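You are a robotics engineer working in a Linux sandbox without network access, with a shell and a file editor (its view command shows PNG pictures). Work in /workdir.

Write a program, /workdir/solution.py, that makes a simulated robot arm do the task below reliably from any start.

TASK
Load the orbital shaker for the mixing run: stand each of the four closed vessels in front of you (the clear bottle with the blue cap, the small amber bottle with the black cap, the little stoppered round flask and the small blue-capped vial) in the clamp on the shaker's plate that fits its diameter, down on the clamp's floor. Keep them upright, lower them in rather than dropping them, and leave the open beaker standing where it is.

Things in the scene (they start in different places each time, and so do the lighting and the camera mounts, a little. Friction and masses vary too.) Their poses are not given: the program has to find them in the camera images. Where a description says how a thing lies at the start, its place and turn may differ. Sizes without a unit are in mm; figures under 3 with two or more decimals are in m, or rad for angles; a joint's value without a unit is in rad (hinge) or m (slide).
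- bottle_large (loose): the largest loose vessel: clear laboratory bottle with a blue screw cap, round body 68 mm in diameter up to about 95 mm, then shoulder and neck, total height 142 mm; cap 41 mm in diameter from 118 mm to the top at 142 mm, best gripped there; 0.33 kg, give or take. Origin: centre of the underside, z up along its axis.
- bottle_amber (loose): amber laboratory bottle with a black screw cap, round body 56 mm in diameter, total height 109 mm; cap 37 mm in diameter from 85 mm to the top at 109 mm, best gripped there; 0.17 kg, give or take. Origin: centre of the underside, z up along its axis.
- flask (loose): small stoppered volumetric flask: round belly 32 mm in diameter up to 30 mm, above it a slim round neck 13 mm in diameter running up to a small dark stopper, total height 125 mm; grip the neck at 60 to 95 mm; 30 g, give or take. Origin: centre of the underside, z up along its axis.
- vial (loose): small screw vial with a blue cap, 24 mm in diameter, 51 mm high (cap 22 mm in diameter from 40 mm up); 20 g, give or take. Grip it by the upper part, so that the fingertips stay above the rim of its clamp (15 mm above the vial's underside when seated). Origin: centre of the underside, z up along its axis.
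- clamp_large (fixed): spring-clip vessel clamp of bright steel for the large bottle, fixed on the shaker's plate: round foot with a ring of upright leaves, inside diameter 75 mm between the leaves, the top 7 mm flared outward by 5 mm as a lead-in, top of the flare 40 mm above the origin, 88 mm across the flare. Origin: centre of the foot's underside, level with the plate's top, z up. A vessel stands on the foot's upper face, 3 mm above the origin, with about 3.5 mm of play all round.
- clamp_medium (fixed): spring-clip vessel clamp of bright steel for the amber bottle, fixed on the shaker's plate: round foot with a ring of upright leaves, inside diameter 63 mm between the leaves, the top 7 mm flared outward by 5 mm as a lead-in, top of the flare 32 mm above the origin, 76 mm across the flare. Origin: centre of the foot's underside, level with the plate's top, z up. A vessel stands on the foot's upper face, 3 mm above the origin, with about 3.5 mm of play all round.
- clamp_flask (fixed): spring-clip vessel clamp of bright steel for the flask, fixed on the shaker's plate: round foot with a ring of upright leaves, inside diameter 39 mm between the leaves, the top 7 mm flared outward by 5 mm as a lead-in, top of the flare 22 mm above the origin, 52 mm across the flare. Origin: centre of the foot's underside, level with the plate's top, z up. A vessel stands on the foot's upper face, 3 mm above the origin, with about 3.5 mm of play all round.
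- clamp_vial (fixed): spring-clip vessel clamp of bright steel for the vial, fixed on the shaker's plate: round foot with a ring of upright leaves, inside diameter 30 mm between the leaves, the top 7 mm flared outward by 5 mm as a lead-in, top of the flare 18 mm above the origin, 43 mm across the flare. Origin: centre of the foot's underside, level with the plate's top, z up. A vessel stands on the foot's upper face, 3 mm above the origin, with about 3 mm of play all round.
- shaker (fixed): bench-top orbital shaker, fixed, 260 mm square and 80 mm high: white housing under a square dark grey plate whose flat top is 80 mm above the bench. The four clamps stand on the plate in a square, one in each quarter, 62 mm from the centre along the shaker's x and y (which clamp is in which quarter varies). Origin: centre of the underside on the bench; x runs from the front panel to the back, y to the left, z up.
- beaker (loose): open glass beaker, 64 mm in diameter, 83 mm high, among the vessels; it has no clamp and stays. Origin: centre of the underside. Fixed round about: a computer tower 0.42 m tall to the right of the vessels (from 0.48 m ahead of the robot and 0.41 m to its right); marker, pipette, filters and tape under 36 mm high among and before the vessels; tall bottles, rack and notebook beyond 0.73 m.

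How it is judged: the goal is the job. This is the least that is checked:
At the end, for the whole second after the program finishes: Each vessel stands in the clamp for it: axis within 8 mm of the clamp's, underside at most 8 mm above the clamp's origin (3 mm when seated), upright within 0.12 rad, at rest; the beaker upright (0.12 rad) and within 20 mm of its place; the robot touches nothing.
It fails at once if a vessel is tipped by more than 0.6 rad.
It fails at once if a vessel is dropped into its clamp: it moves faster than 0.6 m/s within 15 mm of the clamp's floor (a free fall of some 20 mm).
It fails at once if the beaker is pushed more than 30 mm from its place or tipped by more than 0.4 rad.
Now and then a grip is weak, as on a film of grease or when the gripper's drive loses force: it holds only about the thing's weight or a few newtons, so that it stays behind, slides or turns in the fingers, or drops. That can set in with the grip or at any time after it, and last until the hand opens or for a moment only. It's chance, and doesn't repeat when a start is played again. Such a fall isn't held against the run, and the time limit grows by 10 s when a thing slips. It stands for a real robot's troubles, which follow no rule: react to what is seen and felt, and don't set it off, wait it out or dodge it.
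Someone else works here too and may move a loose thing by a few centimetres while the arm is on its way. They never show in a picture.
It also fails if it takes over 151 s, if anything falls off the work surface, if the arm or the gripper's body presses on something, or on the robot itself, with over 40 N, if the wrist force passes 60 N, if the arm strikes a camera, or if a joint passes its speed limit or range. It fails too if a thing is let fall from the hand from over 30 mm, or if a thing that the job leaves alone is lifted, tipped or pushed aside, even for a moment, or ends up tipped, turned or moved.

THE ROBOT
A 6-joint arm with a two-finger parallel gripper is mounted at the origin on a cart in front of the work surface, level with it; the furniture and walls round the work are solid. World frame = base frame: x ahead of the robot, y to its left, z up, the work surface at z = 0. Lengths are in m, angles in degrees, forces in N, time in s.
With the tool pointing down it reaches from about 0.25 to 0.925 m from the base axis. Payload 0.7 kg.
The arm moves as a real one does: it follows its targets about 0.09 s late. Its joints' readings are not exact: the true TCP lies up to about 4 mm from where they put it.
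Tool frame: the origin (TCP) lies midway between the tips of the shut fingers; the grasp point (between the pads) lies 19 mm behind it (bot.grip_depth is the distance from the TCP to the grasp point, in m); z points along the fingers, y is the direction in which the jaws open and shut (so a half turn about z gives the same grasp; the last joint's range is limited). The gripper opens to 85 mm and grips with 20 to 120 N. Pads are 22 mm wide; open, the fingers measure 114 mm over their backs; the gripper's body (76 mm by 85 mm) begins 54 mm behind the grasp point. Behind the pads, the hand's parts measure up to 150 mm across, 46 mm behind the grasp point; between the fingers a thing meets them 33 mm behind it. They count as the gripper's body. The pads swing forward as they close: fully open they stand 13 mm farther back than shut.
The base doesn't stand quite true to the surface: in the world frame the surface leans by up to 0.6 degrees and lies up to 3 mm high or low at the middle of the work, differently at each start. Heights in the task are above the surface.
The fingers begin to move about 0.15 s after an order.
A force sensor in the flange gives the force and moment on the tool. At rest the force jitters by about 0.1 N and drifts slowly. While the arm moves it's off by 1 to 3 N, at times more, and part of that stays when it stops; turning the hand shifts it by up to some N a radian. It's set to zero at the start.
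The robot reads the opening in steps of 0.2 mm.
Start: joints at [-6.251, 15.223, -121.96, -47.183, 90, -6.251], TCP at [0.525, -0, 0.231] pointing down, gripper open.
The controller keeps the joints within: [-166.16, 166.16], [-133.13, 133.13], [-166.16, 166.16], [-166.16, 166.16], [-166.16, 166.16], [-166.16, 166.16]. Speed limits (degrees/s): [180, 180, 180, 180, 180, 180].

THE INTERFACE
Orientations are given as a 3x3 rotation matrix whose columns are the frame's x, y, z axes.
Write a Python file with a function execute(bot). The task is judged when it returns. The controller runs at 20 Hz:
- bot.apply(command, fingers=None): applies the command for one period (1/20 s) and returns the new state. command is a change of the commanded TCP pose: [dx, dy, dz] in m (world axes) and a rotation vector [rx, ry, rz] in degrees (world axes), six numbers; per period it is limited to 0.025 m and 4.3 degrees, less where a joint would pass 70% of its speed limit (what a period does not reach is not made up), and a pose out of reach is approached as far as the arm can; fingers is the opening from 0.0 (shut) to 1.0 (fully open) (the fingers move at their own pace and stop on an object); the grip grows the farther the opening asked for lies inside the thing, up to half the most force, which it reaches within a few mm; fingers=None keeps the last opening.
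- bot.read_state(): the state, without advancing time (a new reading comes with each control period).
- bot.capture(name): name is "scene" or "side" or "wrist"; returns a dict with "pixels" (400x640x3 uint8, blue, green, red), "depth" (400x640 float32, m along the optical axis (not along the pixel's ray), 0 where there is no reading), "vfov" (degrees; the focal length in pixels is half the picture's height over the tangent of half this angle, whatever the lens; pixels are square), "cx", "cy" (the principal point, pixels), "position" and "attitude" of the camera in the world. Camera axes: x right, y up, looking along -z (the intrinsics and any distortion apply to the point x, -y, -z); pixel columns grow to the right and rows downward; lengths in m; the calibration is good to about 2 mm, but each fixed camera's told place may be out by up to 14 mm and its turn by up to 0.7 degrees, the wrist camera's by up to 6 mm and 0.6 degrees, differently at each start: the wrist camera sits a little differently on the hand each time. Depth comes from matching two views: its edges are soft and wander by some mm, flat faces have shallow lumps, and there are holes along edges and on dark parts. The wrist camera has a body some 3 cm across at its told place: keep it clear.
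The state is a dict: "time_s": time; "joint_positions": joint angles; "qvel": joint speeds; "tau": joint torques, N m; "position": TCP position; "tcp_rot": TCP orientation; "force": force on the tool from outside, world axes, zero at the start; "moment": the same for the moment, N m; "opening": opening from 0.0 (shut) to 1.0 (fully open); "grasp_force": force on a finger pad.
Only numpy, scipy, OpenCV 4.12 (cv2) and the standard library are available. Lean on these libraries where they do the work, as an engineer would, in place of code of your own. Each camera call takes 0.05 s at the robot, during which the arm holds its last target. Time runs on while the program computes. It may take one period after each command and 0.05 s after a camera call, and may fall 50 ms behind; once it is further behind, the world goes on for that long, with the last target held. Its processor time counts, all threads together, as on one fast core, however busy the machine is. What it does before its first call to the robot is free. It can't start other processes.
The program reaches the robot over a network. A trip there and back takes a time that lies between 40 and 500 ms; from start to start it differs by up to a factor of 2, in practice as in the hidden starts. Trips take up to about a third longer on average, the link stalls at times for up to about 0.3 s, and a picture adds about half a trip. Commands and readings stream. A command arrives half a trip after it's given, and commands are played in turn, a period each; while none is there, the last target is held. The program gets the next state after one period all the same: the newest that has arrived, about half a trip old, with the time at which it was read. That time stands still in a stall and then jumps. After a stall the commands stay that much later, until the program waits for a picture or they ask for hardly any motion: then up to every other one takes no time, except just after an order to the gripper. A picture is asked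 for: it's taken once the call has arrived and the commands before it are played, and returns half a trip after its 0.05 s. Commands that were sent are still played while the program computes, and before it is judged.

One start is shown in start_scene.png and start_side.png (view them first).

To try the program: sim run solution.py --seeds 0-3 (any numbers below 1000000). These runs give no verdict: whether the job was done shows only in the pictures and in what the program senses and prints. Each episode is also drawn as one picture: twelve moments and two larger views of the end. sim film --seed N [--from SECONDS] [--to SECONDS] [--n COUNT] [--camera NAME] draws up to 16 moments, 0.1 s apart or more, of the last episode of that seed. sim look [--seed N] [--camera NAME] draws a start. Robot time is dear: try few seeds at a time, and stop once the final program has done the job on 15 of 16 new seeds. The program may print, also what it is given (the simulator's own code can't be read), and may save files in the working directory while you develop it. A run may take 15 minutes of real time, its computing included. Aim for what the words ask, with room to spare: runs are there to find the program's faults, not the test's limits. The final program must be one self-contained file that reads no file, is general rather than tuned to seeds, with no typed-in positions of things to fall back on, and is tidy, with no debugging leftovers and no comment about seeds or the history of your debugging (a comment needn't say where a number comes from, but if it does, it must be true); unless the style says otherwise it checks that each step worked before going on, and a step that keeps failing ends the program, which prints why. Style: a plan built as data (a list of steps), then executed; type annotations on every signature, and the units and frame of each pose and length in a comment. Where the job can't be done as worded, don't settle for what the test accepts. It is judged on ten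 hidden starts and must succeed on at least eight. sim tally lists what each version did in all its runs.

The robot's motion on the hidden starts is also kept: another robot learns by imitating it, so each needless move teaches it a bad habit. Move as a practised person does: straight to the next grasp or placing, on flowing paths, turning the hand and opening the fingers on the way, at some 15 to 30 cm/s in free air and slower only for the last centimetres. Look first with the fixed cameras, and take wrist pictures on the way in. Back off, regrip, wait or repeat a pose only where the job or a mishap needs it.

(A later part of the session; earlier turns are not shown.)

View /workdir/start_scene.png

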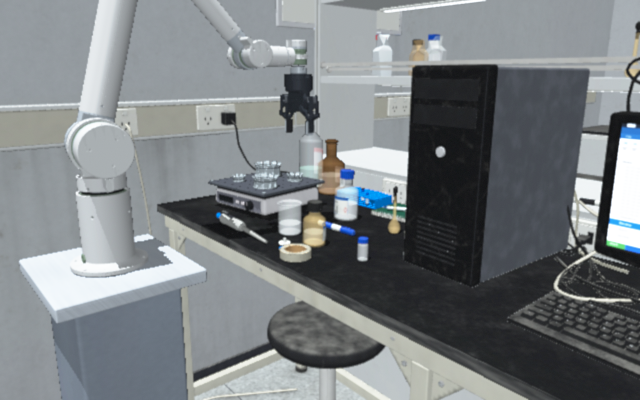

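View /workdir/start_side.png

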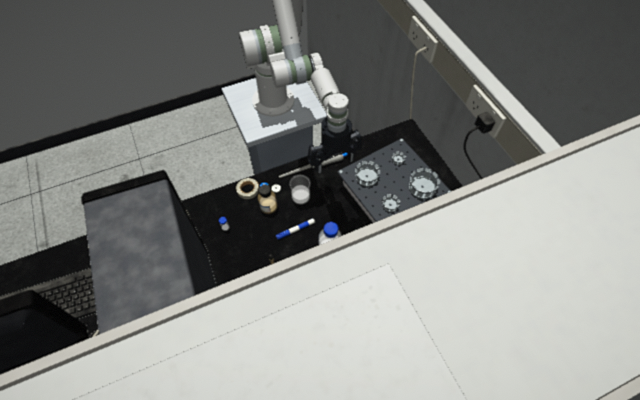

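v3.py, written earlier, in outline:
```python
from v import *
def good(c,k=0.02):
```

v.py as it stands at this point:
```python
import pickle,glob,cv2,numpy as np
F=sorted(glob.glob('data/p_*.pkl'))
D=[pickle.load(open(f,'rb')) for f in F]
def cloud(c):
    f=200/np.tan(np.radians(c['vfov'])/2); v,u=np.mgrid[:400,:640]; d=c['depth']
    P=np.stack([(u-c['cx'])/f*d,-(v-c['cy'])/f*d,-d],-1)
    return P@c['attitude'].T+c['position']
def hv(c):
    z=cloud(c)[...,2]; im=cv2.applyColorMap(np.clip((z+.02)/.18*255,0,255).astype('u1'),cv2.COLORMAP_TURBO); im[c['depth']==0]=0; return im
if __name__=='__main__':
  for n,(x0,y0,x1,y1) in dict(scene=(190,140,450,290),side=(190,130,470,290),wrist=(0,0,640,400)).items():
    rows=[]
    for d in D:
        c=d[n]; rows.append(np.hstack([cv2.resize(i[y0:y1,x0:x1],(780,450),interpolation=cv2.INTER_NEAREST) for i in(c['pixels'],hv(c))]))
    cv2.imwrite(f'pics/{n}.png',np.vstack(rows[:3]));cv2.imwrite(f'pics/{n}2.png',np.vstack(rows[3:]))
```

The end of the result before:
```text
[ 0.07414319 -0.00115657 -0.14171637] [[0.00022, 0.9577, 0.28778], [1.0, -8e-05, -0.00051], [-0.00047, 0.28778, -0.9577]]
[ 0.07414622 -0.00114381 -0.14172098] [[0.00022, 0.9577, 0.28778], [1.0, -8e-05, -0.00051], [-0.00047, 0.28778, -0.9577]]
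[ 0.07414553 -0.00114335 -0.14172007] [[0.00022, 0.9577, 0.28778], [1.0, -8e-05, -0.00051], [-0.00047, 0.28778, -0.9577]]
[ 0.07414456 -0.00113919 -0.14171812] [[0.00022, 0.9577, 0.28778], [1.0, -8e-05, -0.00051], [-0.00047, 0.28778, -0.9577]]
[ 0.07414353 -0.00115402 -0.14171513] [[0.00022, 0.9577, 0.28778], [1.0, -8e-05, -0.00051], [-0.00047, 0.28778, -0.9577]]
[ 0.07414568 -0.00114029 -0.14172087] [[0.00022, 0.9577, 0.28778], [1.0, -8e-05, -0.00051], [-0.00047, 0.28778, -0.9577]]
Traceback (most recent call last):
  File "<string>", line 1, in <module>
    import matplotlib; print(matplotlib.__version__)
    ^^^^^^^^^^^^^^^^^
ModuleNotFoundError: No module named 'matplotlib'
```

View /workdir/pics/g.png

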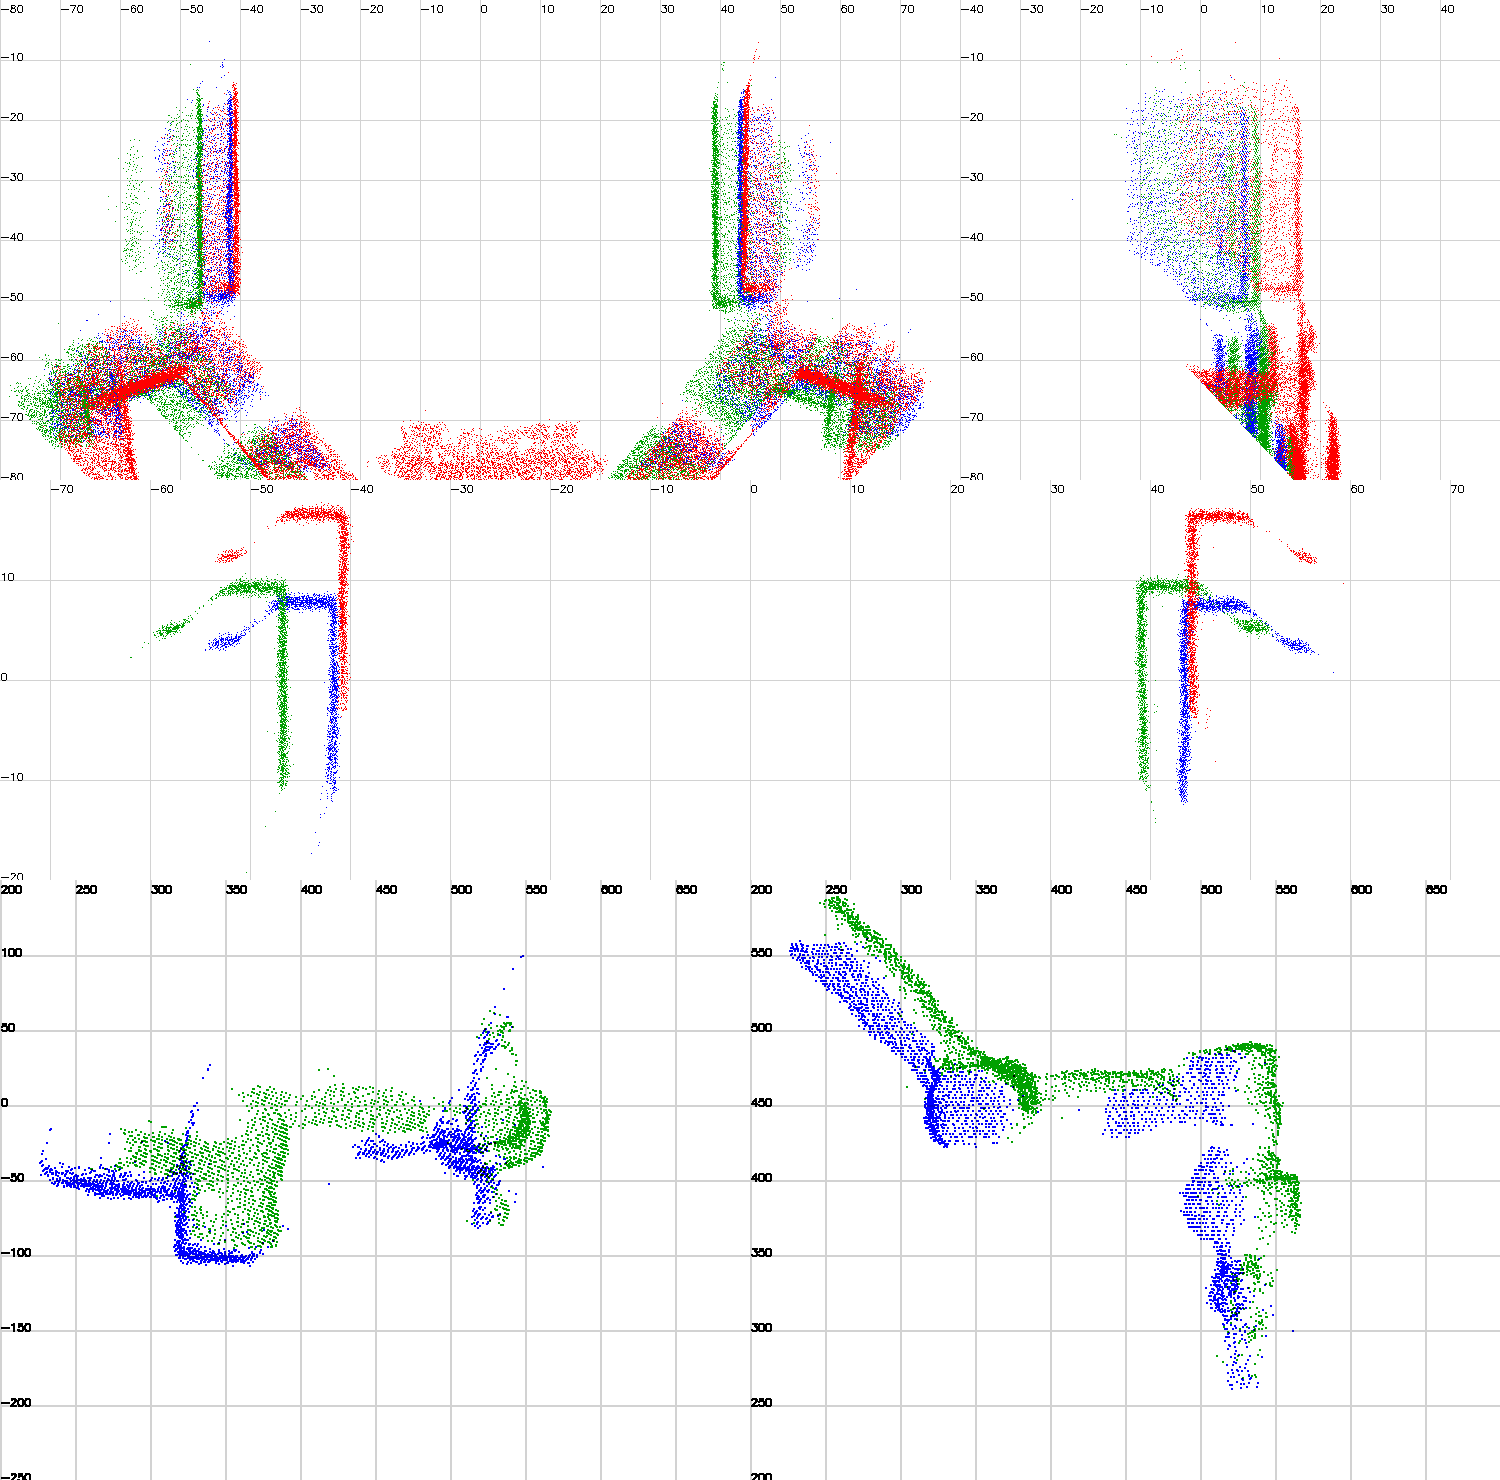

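```bash
cd /workdir; cat > v4.py <<'E'
from v3 import *
from scipy.optimize import least_squares
def lev(i):
    c=D[i]['wrist'];g=good(c,.04);P=cloud(c)[g];Q=P[abs(P[:,2])<.01]
    for t in(.005,.002,.001):
        A=np.c_[Q[:,:2],np.ones(len(Q))];k=np.linalg.lstsq(A,Q[:,2],rcond=None)[0];Q=Q[abs(A@k-Q[:,2])<t]
    P[:,2]-=P[:,:2]@k[:2]+k[2];P[:,:2]+=P[:,2:]*k[:2]
    print(i,k[:2].round(4),k@[.55,0,1],np.median(P[(abs(P[:,2]-.08)<.005),2]))
    return P*1000
def px(u,v,i): return np.array([900-2*(v-300*i),500-2*(u-1000)])
items={'large':[(3,1262,1060,142),(5,1269,1737,142),(0,1311,134,142)],'amber':[(0,1242,206,109),(2,1232,805,109),(1,1254,430,109)],'flask':[(0,1273,237,124),(1,1268,529,124),(5,1300,1647,124)],'vial':[(4,1256,1390,51),(2,1286,823,51),(1,1356,540,51)],'beaker':[(0,1258,166,-81),(2,1270,747,-81),(5,1239,1687,-81)],
'cl':[(0,1184,165,-118),(5,1175,1645,-118)],'cm':[(4,1168,1343,-110),(3,1170,1119,-110)],'cf':[(3,1184,1058,-99)],'cv':[(1,1177,461,-95),(2,1163,807,-95)]}
ims=[]
for n,L in items.items():
    S=[]
    for i,u,v,h in L:
        P=lev(i);c=px(u,v,i)
        Q=P[(np.hypot(*(P[:,:2]-c).T)<(30 if h>0 else 52))&(abs(P[:,2]-abs(h))<3)][:,:2]
        c=Q.mean(0) if h>0 else least_squares(lambda p:np.hypot(*(Q-p[:2]).T)-p[2],[*c,30],loss='cauchy').x[:2]
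        S.append(np.c_[np.hypot(*(P[:,:2]-c).T),P[:,2]])
    ims.append(plot(S,(0,50),(-5,150),6,10) if n[0]!='c' else plot(S,(0,62.5),(75,125),6,10))
cv2.imwrite('pics/g.png',np.vstack([np.hstack(ims[:5]),np.hstack(ims[5:])]))
E
python3 v4.py | sort -u
```

View /workdir/pics/g.png

```text
0 [-0.0012  0.003 ] -0.001507049069427144 0.07989940566235453
1 [0.0041 0.0085] -0.000909580018080123 0.07996950998365904
2 [-0.014   0.0026] -0.0031787453846056574 0.08038600110113037
3 [-0.0053  0.0148] 0.0018484769260377768 0.08029007894217893
4 [-0.003   0.0085] -0.002240874202012646 0.07971702415966564
5 [-0.0119  0.0011] -0.0050552631808559725 0.08040594486970778
```

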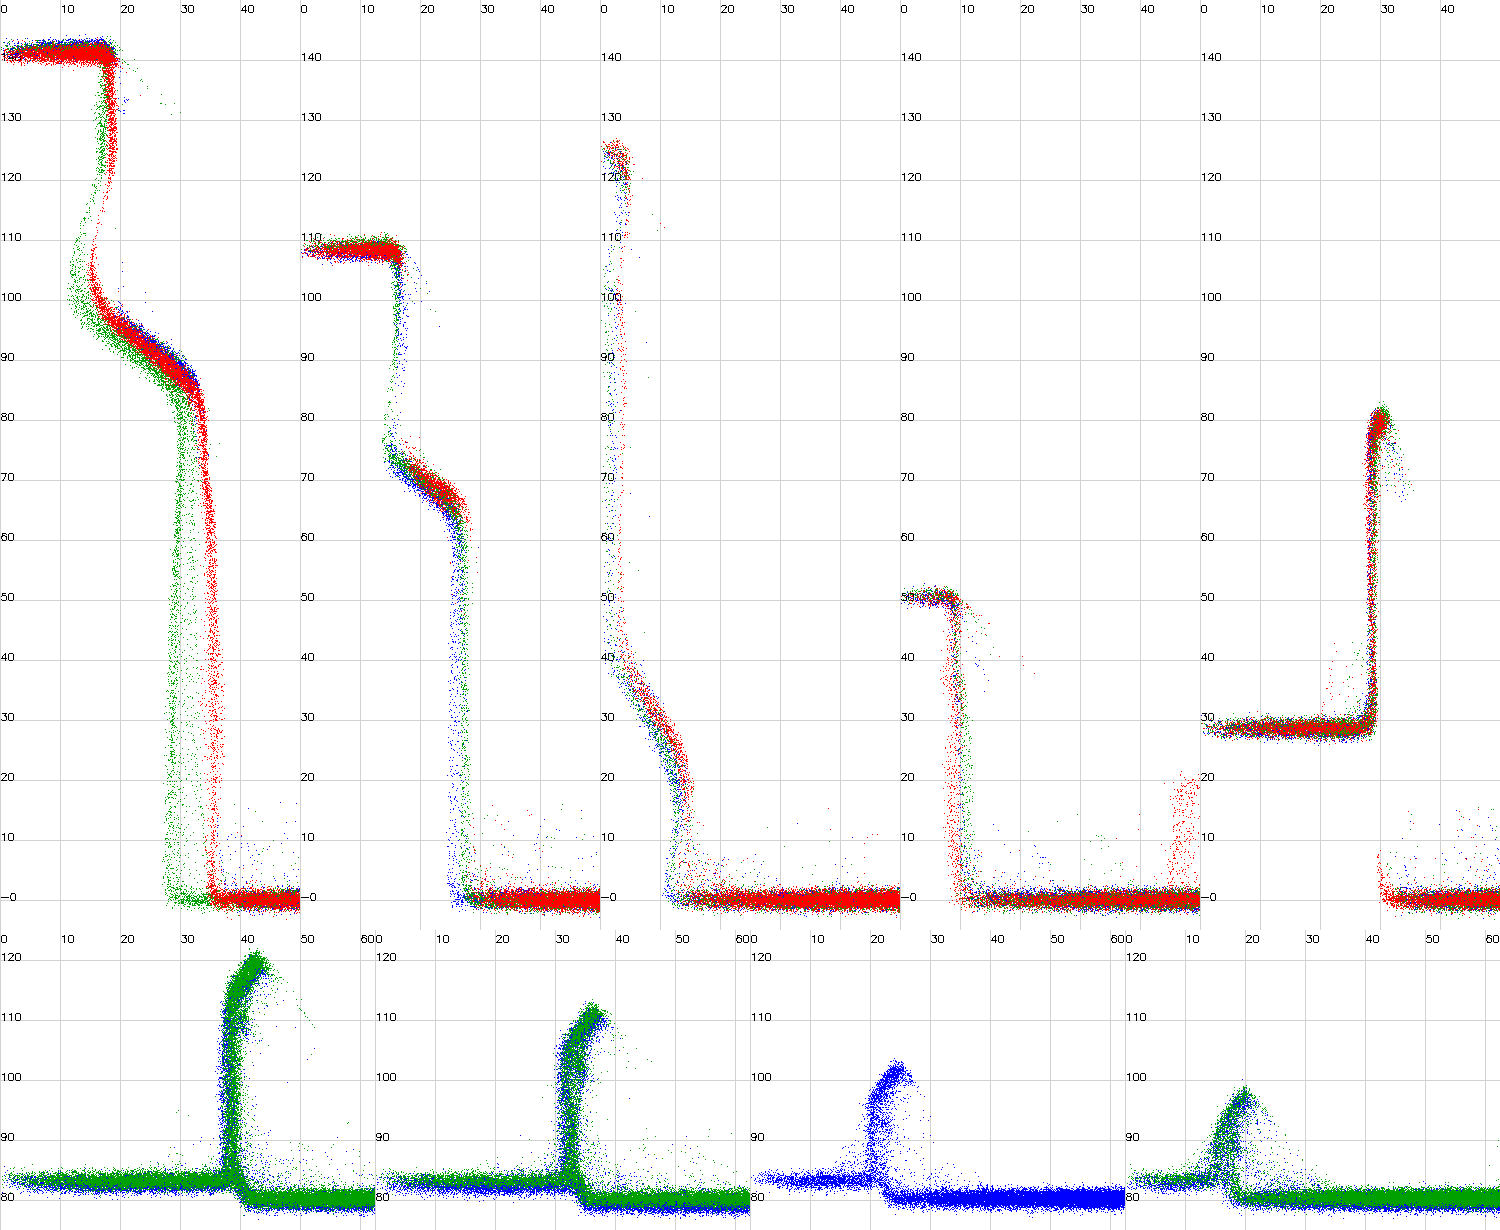

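```bash
cd /workdir; cat > part1.py <<'E'
"""Load four closed vessels into their clamps on the orbital shaker.

The fixed cameras give the layout. A wrist picture on the way in to each grasp
and each clamp gives the last millimetres, and the force sensor finds the floor.

Unless a comment says otherwise: lengths are in m, angles in rad, forces in N and
times in s, and poses are in the world (base) frame. "Own frame" is a thing's frame:
origin at the centre of its underside, z along its axis. "Yaw" is the turn about
world z of the downward-pointing hand; at yaw 0 the jaws open along world y.
"""
from dataclasses import dataclass
from typing import Any, Callable, NamedTuple, Optional

import cv2
import numpy as np
from scipy import ndimage
from scipy.interpolate import BSpline
from scipy.optimize import least_squares, linear_sum_assignment
from scipy.spatial.transform import Rotation

Array = np.ndarray
Reading = dict[str, Any]  # a state or a camera capture, as the robot returns it

MM = 1e-3                  # m
UP = np.array([0.0, 0.0, 1.0])  # world frame


class Mishap(Exception):
    """A step did not have the effect that it should have had."""


# --------------------------------------------------------------------------- shapes

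class Shape:
    """A solid of revolution, with a table of signed distances to its surface."""

    CELL = 0.25 * MM  # m, cell of the table
    RIM = 40 * MM     # m, how far the table reaches beyond the solid

    def __init__(self, outline_mm: list[tuple[float, float]]) -> None:
        """outline_mm: (radius, height) in mm, own frame, from the underside's edge to the axis."""
        self.outline = np.array(outline_mm) * MM  # m, own frame
        self.radius, self.height = self.outline.max(axis=0)  # m
        inside = np.zeros((int((self.height + 2 * self.RIM) / self.CELL),
                           int((self.radius + self.RIM) / self.CELL)), np.uint8)
        polygon = np.vstack([[0, self.outline[0, 1]], self.outline]) + [0, self.RIM]
        cv2.fillPoly(inside, [np.round(polygon / self.CELL).astype(np.int32)], 1)
        table = ndimage.distance_transform_edt(1 - inside) - ndimage.distance_transform_edt(inside)
        self.table = ndimage.gaussian_filter(table, 1.5) * self.CELL

    def distance(self, points: Array) -> Array:
        """Signed distance (m) to the surface of points (m, own frame)."""
        cells = [(points[..., 2] + self.RIM) / self.CELL,
                 np.hypot(points[..., 0], points[..., 1]) / self.CELL]
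        return ndimage.map_coordinates(self.table, cells, order=1, mode="nearest")

    def probes(self, count: int = 32) -> Array:
        """A spiral of points (m, own frame) just under the outer surface."""
        wall = self.outline[:np.argmax(self.outline[:, 1]) + 1]
        z = np.linspace(12 * MM, self.height - 2 * MM, count)
        r = np.maximum(np.interp(z, wall[:, 1], wall[:, 0]) - 5 * MM, 0)
        angle = 2.4 * np.arange(count)
        return np.column_stack([r * np.cos(angle), r * np.sin(angle), z])


@dataclass(frozen=True)
class Thing:
    """A loose thing: how it looks and how much room it takes."""
    shape: Shape
    bulk: tuple[tuple[float, float], ...]  # enclosing cylinders (radius, top), m, own frame
    colour: Optional[str]                  # its telling colour
    band: tuple[float, float]              # heights between which that shows, m, own frame


@dataclass(frozen=True)
class Handling:
    """How a vessel is held, and the clamp that it goes into."""
    width: float       # diameter where it is gripped, m
    tcp_height: float  # TCP above the vessel's underside while it is held, m
    clamp: Shape


def clamp_shape(bore_mm: float, height_mm: float) -> Shape:
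    """A clamp of the given inside diameter and height (mm), with a piece of plate round it."""
    r, h = bore_mm / 2, height_mm
    return Shape([(60, -20), (60, 0), (r + 2, 0), (r + 1.2, h - 7), (r + 6.2, h),
                  (r + 5, h), (r, h - 7), (r, 3), (0, 3)])


THINGS = {  # largest first: a large thing, once found, rules out smaller ones in its place
    "bottle_large": Thing(
        Shape([(33, 0), (33, 82), (31, 87), (18, 97), (15.5, 103), (16.5, 116), (19, 120),
               (19, 141.5), (0, 141.5)]),
        ((0.034, 0.110), (0.021, 0.142)), "blue", (0.120, 0.142)),
    "beaker": Thing(
        Shape([(30, 0), (30, 77), (32, 82), (30, 82), (28.5, 77), (28.5, 28.5), (0, 28.5)]),
        ((0.034, 0.083),), None, (0.0, 0.0)),
    "bottle_amber": Thing(
        Shape([(27, 0), (27, 63), (25, 67), (15, 74), (15, 84), (17, 87), (17, 108.5), (0, 108.5)]),
        ((0.028, 0.085), (0.019, 0.109)), "amber", (0.0, 0.060)),
    "flask": Thing(
        Shape([(11, 0), (14, 8), (14.5, 16), (13, 24), (9, 32), (4.5, 41), (4, 100), (4, 112),
               (5, 120), (4, 125), (0, 125)]),
        ((0.016, 0.040), (0.008, 0.125)), "amber", (0.0, 0.060)),
    "vial": Thing(
        Shape([(11, 0), (11, 36), (10, 40), (10, 50.5), (0, 50.5)]),
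        ((0.012, 0.051),), "blue", (0.042, 0.051)),
}
VESSELS = {
    "bottle_large": Handling(0.041, 0.115, clamp_shape(75, 40)),
    "bottle_amber": Handling(0.037, 0.082, clamp_shape(63, 32)),
    "flask": Handling(0.013, 0.076, clamp_shape(39, 22)),
    "vial": Handling(0.024, 0.024, clamp_shape(30, 18)),
}

PLATE_SIDE = 0.260    # m
PLATE_HEIGHT = 0.080  # m above the bench
CLAMP_FLOOR = 0.003   # m above the plate
QUARTERS = 0.062 * np.array([[1, 1, 0], [-1, 1, 0], [-1, -1, 0], [1, -1, 0]])  # m, shaker frame
CLUTTER_HEIGHT = 0.036                  # m above the bench: marker, pipette, filters, tape
TOWER = np.array([0.48, -0.41, 0.42])   # m, world: near upper corner of the keep-out box
BENCH_AREA = np.array([[0.30, -0.42], [0.74, 0.48]])  # m, world xy: corners of the area searched


# --------------------------------------------------------------------------- seeing

class View:
    """One picture as world points (m) with colour masks."""

    def __init__(self, capture: Reading, noise: float) -> None:
        """noise: how far (m) a point may lie from the surface that it shows."""
        self.noise = noise
        self.depth = depth = capture["depth"]                # m along the optical axis
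        self.position = np.array(capture["position"])        # m, world
        self.attitude = np.array(capture["attitude"])        # camera axes, world
        self.centre = np.array([capture["cx"], capture["cy"]])  # pixels
        rows, columns = depth.shape
        self.focal = rows / 2 / np.tan(np.radians(capture["vfov"]) / 2)  # pixels
        x = ((np.arange(columns) - self.centre[0]) / self.focal).astype(np.float32)
        y = ((self.centre[1] - np.arange(rows)) / self.focal).astype(np.float32)
        self.points = cv2.transform(cv2.merge([depth * x, depth * y[:, None], -depth]),
                                    np.column_stack([self.attitude, self.position]))
        step = cv2.morphologyEx(depth, cv2.MORPH_GRADIENT, np.ones((3, 3), np.uint8))
        self.sound = (depth > 0) & (step < 0.05 * depth)  # not a hole, not smeared over an edge
        hsv = cv2.cvtColor(capture["pixels"], cv2.COLOR_BGR2HSV)
        self.colours = {"blue": cv2.inRange(hsv, (105, 110, 40), (128, 255, 255)) > 0,
                        "amber": cv2.inRange(hsv, (10, 35, 45), (32, 200, 255)) > 0}

    def correct(self, shift: Array, turn: Array = np.eye(3)) -> None:
        """Turn the camera on its spot (matrix, world axes), then shift it (m, world)."""
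        offset = self.position - turn @ self.position + shift
        self.points = cv2.transform(self.points, np.column_stack([turn, offset]))
        self.position = self.position + shift
        self.attitude = turn @ self.attitude

    def cloud(self, stride: int = 1) -> Array:
        """The sound points (m, world) of every stride-th row and column."""
        return self.points[::stride, ::stride][self.sound[::stride, ::stride]]

    def project(self, points: Array) -> tuple[Array, Array, Array, Array]:
        """Row, column, depth (m) and "is in the picture" of points (m, world)."""
        local = (points - self.position) @ self.attitude
        depth = np.maximum(-local[..., 2], MM)
        column = np.rint(self.centre[0] + self.focal * local[..., 0] / depth).astype(int)
        row = np.rint(self.centre[1] - self.focal * local[..., 1] / depth).astype(int)
        rows, columns = self.depth.shape
        framed = (row >= 0) & (row < rows) & (column >= 0) & (column < columns)
        return row * framed, column * framed, depth, framed


def flat_norm(vectors: Array) -> Array:
    """Horizontal length of vectors (m)."""
    return np.hypot(vectors[..., 0], vectors[..., 1])


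def turn_matrix(x: float, y: float, z: float) -> Array:
    """The matrix of a rotation vector (rad)."""
    return cv2.Rodrigues(np.array([x, y, z], float))[0]


def thinned(points: Array, count: int) -> Array:
    """At most about count of the points, evenly picked."""
    return points[::len(points) // count + 1]


class Plane(NamedTuple):
    """A nearly level plane: z = offset + slope . xy (m, world)."""
    slope: Array
    offset: float

    def z(self, points: Array) -> Array:
        """World height (m) of the plane under points (m, world)."""
        return self.offset + points[..., :2] @ self.slope

    def lean(self) -> Array:
        """The x and y of the rotation vector (rad, world) that takes world z to its normal."""
        return np.array([self.slope[1], -self.slope[0]])


def in_bench_area(points: Array) -> Array:
    """Those of the points (m, world) that lie over the searched part of the bench."""
    return points[np.all((points[:, :2] > BENCH_AREA[0]) & (points[:, :2] < BENCH_AREA[1]), axis=1)]


def find_bench(view: View) -> Plane:
    """The bench top as this view shows it."""
    points = in_bench_area(view.cloud(2))
    points = thinned(points[np.abs(points[:, 2]) < 0.04], 1500).astype(float)
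    if len(points) < 100:
        raise Mishap("a camera does not show the bench")
    fit = least_squares(lambda p: Plane(p[:2], p[2]).z(points) - points[:, 2],
                        [0, 0, np.median(points[:, 2])], loss="cauchy", f_scale=view.noise / 6)
    return Plane(fit.x[:2], fit.x[2])


def level(view: View, bench: Plane) -> None:
    """Correct a fixed camera's pose so that it shows the bench where the bench is."""
    seen = find_bench(view)
    turn = turn_matrix(*(bench.lean() - seen.lean()), 0)
    middle = BENCH_AREA.mean(axis=0)
    moved = view.position + turn @ (np.append(middle, seen.z(middle)) - view.position)
    view.correct((bench.z(moved) - moved[2]) * UP, turn)


def wrist_mount_error(view: View, state: Reading) -> Array:
    """How far off (m, tool frame) the wrist camera shows the pads of the fully open hand."""
    half_gap, half_width, back = 0.0426, 0.011, -0.0505  # pad faces, m, tool frame
    points = (view.cloud() - state["position"]) @ state["tcp_rot"]
    points = points[(np.abs(points[:, 0]) < 0.022) & (np.abs(points[:, 2] + 0.04) < 0.02)]
    pads = points[points[:, 2] > back + 0.008]
    if len(pads) < 200:
        raise Mishap("the wrist camera does not show the finger pads")
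    inner = pads[pads[:, 0] < np.percentile(pads[:, 0], 90) - 0.006, 1]
    y = (np.median(inner[inner > 0]) + np.median(inner[inner < 0])) / 2
    ends = points[np.abs(np.abs(points[:, 1] - y) - half_gap - 0.003) < 0.002]
    x = np.median(ends[ends[:, 2] > back + 0.008, 0]) - half_width
    tops = ends[(np.abs(ends[:, 0] - x - 0.005) < 0.004) & (ends[:, 2] < back + 0.008), 2]
    z = tops[np.argmax((np.abs(tops[:, None] - tops) < 0.5 * MM).sum(axis=1))] - back
    return np.array([x, y, z])


def likeness(view: View, thing: Thing, places: Array) -> Array:
    """How well the view bears out the thing standing at each of the places (m, world).

    1: its surface and colour are there; 0: hidden; -1: the camera sees through that space.
    """
    probes = thing.shape.probes()
    row, column, depth, framed = view.project(places[:, None] + probes)
    measured = view.depth[row, column]
    seen = view.points[row, column] - places[:, None]
    match = np.clip(1 - (thing.shape.distance(seen) / view.noise) ** 2, 0, 1) * (seen[..., 2] > 0.008)
    through = (match == 0) & (measured > depth + view.noise / 2)
    form = ((match - through) * (framed & (measured > 0))).mean(axis=1)
    if thing.colour is None:
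        return form
    band = (probes[:, 2] >= thing.band[0]) & (probes[:, 2] <= thing.band[1])
    coloured = (view.colours[thing.colour][row, column] & framed)[:, band].mean(axis=1)
    return np.where(form > 0, form * np.minimum(0.35 + 2 * coloured, 1), form)


def bench_grid(bench: Plane, corners: Array, step: float) -> Array:
    """A grid of places (m, world) on the bench between two corners (m, world xy), step m apart."""
    grid = np.stack(np.meshgrid(*(np.arange(a, b, step) for a, b in corners.T), indexing="ij"), -1)
    return np.dstack([grid, bench.z(grid)])


class Fit(NamedTuple):
    """A thing's pose as fitted to a picture."""
    base: Array  # centre of its underside, m, world
    axis: Array  # unit vector, world
    support: int  # number of points on its surface


def fit_thing(points: Array, shape: Shape, base: Array, lean: Array, stiffness: float) -> Fit:
    """Fit a shape to points (m, world), from a guess of its base (m, world) and lean (rad).

    stiffness (m/rad) says how firmly the lean is held to the guess.
    """
    def own(pose: Array, cloud: Array) -> Array:
        return (cloud - pose[:3]) @ turn_matrix(pose[3], pose[4], 0)

    def misfit(pose: Array, cloud: Array, scale: float) -> Array:
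        gaps = scale * np.arctan(shape.distance(own(pose, cloud)) / scale)
        return np.append(gaps, stiffness * (pose[3:] - lean))

    pose = np.concatenate([base, lean])
    points = points[flat_norm(points - base) < shape.radius + 0.02 + shape.height * np.linalg.norm(lean)]
    for reach in (0.009, 0.003):  # m
        local = own(pose, points)
        near = points[(np.abs(shape.distance(local)) < reach) & (local[:, 2] > 0.006)]
        if len(near) < 20:
            break
        pose = least_squares(misfit, pose, args=(thinned(near, 500), reach / 2), method="lm",
                             x_scale=[1, 1, 1, 10, 10], ftol=1e-3, max_nfev=60).x
    return Fit(pose[:3], turn_matrix(pose[3], pose[4], 0)[:, 2], len(near))


class Shaker:
    """The shaker's plate, and which clamp stands in which quarter of it."""

    def __init__(self, side: View, bench: Plane) -> None:
        """Find the plate as a raised square in the view from above."""
        cell = 0.004  # m
        points = in_bench_area(side.cloud())
        height = points[:, 2] - bench.z(points)
        cells = ((points[:, :2] - BENCH_AREA[0]) / cell).astype(int)
        raised = np.zeros(cells.max(axis=0) + 1, np.float32)
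        raised[tuple(cells[height < 0.03].T)] = -1
        raised[tuple(cells[np.abs(height - PLATE_HEIGHT) < 0.01].T)] = 1
        span = np.arange(-50, 51) * cell
        offsets = np.stack(np.meshgrid(span, span, indexing="ij"), -1)
        best = (-np.inf, np.zeros(2), 0.0)
        for turn in np.radians(np.arange(-45, 45, 2)):
            square = np.abs(offsets @ turn_matrix(0, 0, turn)[:2, :2]).max(axis=-1) / (PLATE_SIDE / 2)
            kernel = np.select([square < 1, square < 1.1], [1.0, -1.0]) / np.sum(square < 1)
            _, score, _, peak = cv2.minMaxLoc(cv2.filter2D(raised, -1, kernel, borderType=cv2.BORDER_CONSTANT))
            if score > best[0]:
                best = (score, BENCH_AREA[0] + (np.array(peak[::-1]) + 0.5) * cell, turn)
        score, centre, turn = best
        if score < 0.3:
            raise Mishap("the shaker is not to be seen")
        self.tilt = turn_matrix(*bench.lean(), 0)  # the plate's lean, world axes
        # centre of the plate's top (m, world) and its turn about z (rad)
        self.pose = np.array([*centre, bench.z(centre) + PLATE_HEIGHT, turn])
        self.misfit = np.zeros((len(VESSELS), len(QUARTERS)))  # of each clamp in each quarter
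        self.quarter: dict[str, int] = {}

    def origins(self, pose: Array) -> Array:
        """The origins (m, world) of the clamps in the four quarters, for a pose of the plate."""
        return pose[:3] + QUARTERS @ (self.tilt @ turn_matrix(0, 0, pose[3])).T

    def seat(self, name: str) -> Array:
        """Centre of the floor (m, world) of the clamp for a vessel."""
        return self.origins(self.pose)[self.quarter[name]] + CLAMP_FLOOR * UP

    def outside(self, points: Array) -> Array:
        """How far (m) points (m, world) lie sideways outside the plate; negative over it."""
        own = (points[..., :2] - self.pose[:2]) @ turn_matrix(0, 0, self.pose[3])[:2, :2]
        return np.abs(own).max(axis=-1) - PLATE_SIDE / 2

    def refine(self, points: Array, noise: float) -> None:
        """Tell the clamps apart and fit the plate's pose, from points (m, world) good to noise (m)."""
        clamps = [handling.clamp for handling in VESSELS.values()]
        patches = []
        for origin in self.origins(self.pose):
            patch = points[flat_norm(points - origin) < 0.05]
            height = (patch - origin) @ self.tilt[:, 2]
            patches.append(np.vstack([thinned(patch[np.abs(height) < 0.007], 120),
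                                      thinned(patch[(height >= 0.007) & (height < 0.046)], 250)]))

        def gaps(origin: Array, patch: Array, clamp: Shape) -> Array:
            return np.arctan(clamp.distance((patch - origin) @ self.tilt) / (noise / 2))

        def residuals(pose: Array, quarters: Array) -> Array:
            origins = self.origins(pose)
            stay = (pose - self.pose) / [0.005, 0.005, 0.005, 0.01]
            return np.concatenate([gaps(origins[q], patches[q], c) for c, q in zip(clamps, quarters)] + [stay])

        pose, quarters = self.pose, None
        for _ in range(3):
            misfit = self.misfit + [[np.sum(gaps(o, p, c) ** 2) for o, p in zip(self.origins(pose), patches)]
                                    for c in clamps]
            chosen = linear_sum_assignment(misfit)[1]
            if np.array_equal(chosen, quarters):
                break
            quarters = chosen
            pose = least_squares(residuals, pose, args=(quarters,), method="lm",
                                 x_scale=[1, 1, 1, 10], ftol=1e-3, max_nfev=50).x
        self.pose, self.misfit, self.quarter = pose, misfit, dict(zip(VESSELS, quarters))
E
cat > t1.py <<'E'
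from part1 import *
from v import D
import time,itertools
np.set_printoptions(precision=1,suppress=True,linewidth=150)
def marg(s):
    c=sorted(sum(s.misfit[i,p[i]] for i in range(4)) for p in itertools.permutations(range(4)));return round(c[1]-c[0],1)
for d in D:
    t=time.process_time()
    w=View(d['wrist'],.004);e=wrist_mount_error(w,d['state']);w.correct(-d['state']['tcp_rot']@e);b=find_bench(w)
    si=View(d['side'],.010);sc=View(d['scene'],.012);level(si,b);level(sc,b)
    s=Shaker(si,b);p0=s.pose;s.refine(si.cloud(),si.noise);p1=s.pose;q=[int(x) for x in s.quarter.values()];m=marg(s);s.refine(w.cloud(2),.01);s.refine(w.cloud(2),w.noise)
    print('mount',e*1e3,'shaker',p0*1e3,p1*1e3,s.pose*1e3,q,m,[int(x) for x in s.quarter.values()],marg(s),round(time.process_time()-t,2))
    G=bench_grid(b,BENCH_AREA,.004).reshape(-1,3);G=G[s.outside(G)>.015]
    for n,T in THINGS.items():
        o=''
        for v in(w,si,sc):
            L=likeness(v,T,G);i=L.argmax();o+=f'  {G[i,:2]*1e3} {L[i]:.2f}/{L[flat_norm(G-G[i])>.04].max():.2f}'
        print('  %-13s'%n,o)
E
python3 t1.py
```

```text
mount [-3.4  0.9  0.9] shaker [ 530.   202.    79.9 -192. ] [ 525.7  203.    80.  -188.1] [ 524.8  204.7   79.6 -193.9] [3, 1, 2, 0] 10.4 [3, 1, 2, 0] 206.7 0.54
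  bottle_large    [ 636. -116.] 0.86/0.02  [ 636. -120.] 0.72/0.20  [ 624. -120.] 0.81/0.23
  beaker          [572. -16.] 0.92/0.41  [576. -20.] 0.89/0.57  [ 624. -124.] 0.94/0.92
  bottle_amber    [492.  16.] 0.90/0.09  [496.   8.] 0.84/0.51  [480.  16.] 0.56/0.41
  flask           [428. -44.] 0.85/0.61  [428. -44.] 0.79/0.79  [432. -32.] 0.67/0.65
  vial            [624. -92.] 0.22/0.12  [ 460. -348.] 0.96/0.43  [ 448. -348.] 0.95/0.82
mount [ 1.4  0.6 -2.2] shaker [522.  222.   78.7  52.4] [520.6 223.9  79.2  39.3] [514.3 204.1  78.2  51.5] [1, 0, 2, 3] 25.4 [1, 0, 2, 3] 245.4 0.44
  bottle_large    [ 660. -100.] 0.28/0.03  [660. -88.] 0.69/0.22  [660. -92.] 0.83/0.16
  beaker          [656. -96.] 0.29/0.27  [ 444. -296.] 0.84/0.60  [656. -92.] 0.95/0.90
  bottle_amber    [636.  -4.] 0.82/0.07  [640.   8.] 0.89/0.37  [636.   0.] 0.73/0.28
  flask           [444. -36.] 0.68/0.65  [656.  -8.] 0.89/0.71  [620. -16.] 0.70/0.53
  vial            [ 420. -212.] 0.91/0.26  [ 416. -192.] 0.90/0.43  [ 404. -216.] 0.90/0.34
mount [-1.7 -3.7 -0.1] shaker [542.  238.   77.6 192. ] [540.2 240.8  78.9 209.4] [536.3 241.4  77.8 232.9] [0, 1, 3, 2] 21.5 [0, 1, 3, 2] 276.3 0.49
  bottle_large    [ 620. -276.] 0.06/0.02  [ 620. -280.] 0.89/0.23  [ 620. -284.] 0.69/0.29
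  beaker          [608. -40.] 0.84/0.36  [608. -40.] 0.93/0.67  [612. -52.] 0.88/0.70
  bottle_amber    [492.  32.] 0.81/0.09  [496.  36.] 0.91/0.26  [492.  24.] 0.86/0.33
  flask           [512.  28.] 0.65/0.16  [512.  28.] 0.90/0.77  [488.   8.] 0.73/0.33
  vial            [456. -76.] 0.91/0.68  [456. -72.] 0.91/0.52  [460. -80.] 0.91/0.34
mount [-2.5  2.4 -1. ] shaker [ 542.   214.    84.  -226.9] [ 538.9  212.7   83.4 -227.9] [ 542.   207.5   84.1 -230.5] [1, 2, 3, 0] 20.3 [1, 2, 3, 0] 182.8 0.51
  bottle_large    [588. -20.] 0.90/0.05  [580. -12.] 0.94/0.18  [588. -36.] 0.82/0.27
  beaker          [460.   4.] 0.84/0.27  [456.   4.] 0.85/0.62  [588. -40.] 0.94/0.91
  bottle_amber    [ 656. -140.] 0.59/0.08  [ 644. -140.] 0.67/0.28  [ 660. -160.] 0.56/0.34
  flask           [472. -84.] 0.86/0.65  [468. -80.] 0.85/0.68  [ 648. -180.] 0.43/0.36
  vial            [424.   0.] 0.20/0.18  [ 428. -352.] 0.91/0.37  [ 648. -176.] 0.96/0.95
mount [5.5 1.7 2.7] shaker [ 534.   226.    82.3 -122.2] [ 544.5  222.2   82.7 -103.7] [ 551.9  230.4   81.6 -101.8] [2, 3, 0, 1] 14.6 [2, 3, 0, 1] 14.6 0.5
  bottle_large    [ 624. -260.] 0.08/0.03  [ 612. -276.] 0.64/0.15  [ 624. -260.] 0.78/0.16
  beaker          [ 464. -108.] 0.85/0.46  [ 464. -120.] 0.86/0.20  [ 616. -260.] 0.88/0.75
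  bottle_amber    [ 468. -108.] 0.09/0.09  [ 460. -124.] 0.25/0.17  [688.   8.] 0.75/0.30
  flask           [ 452. -192.] 0.86/0.14  [ 440. -204.] 0.53/0.25  [672.   0.] 0.63/0.31
  vial            [516.  -4.] 0.92/0.38  [516. -16.] 0.92/0.37  [672. -20.] 0.94/0.61
mount [1.8 0.4 5.4] shaker [ 554.   210.    80.6 -192. ] [ 550.8  208.8   79.6 -195. ] [ 557.3  219.3   80.6 -199.3] [3, 0, 1, 2] 18.1 [3, 0, 1, 2] 74.3 0.51
  bottle_large    [424. -36.] 0.89/0.03  [420. -48.] 0.65/0.17  [420. -32.] 0.90/0.31
  beaker          [524.  20.] 0.83/0.47  [520.  12.] 0.90/0.67  [412. -32.] 0.94/0.62
  bottle_amber    [428. -36.] 0.11/0.03  [ 624. -328.] 0.92/0.33  [412. -40.] 0.31/0.19
  flask           [604. -96.] 0.83/0.16  [ 644. -332.] 0.89/0.86  [408. -56.] 0.33/0.28
  vial            [ 428. -172.] 0.95/0.16  [ 420. -184.] 0.93/0.50  [ 420. -164.] 0.84/0.33
```

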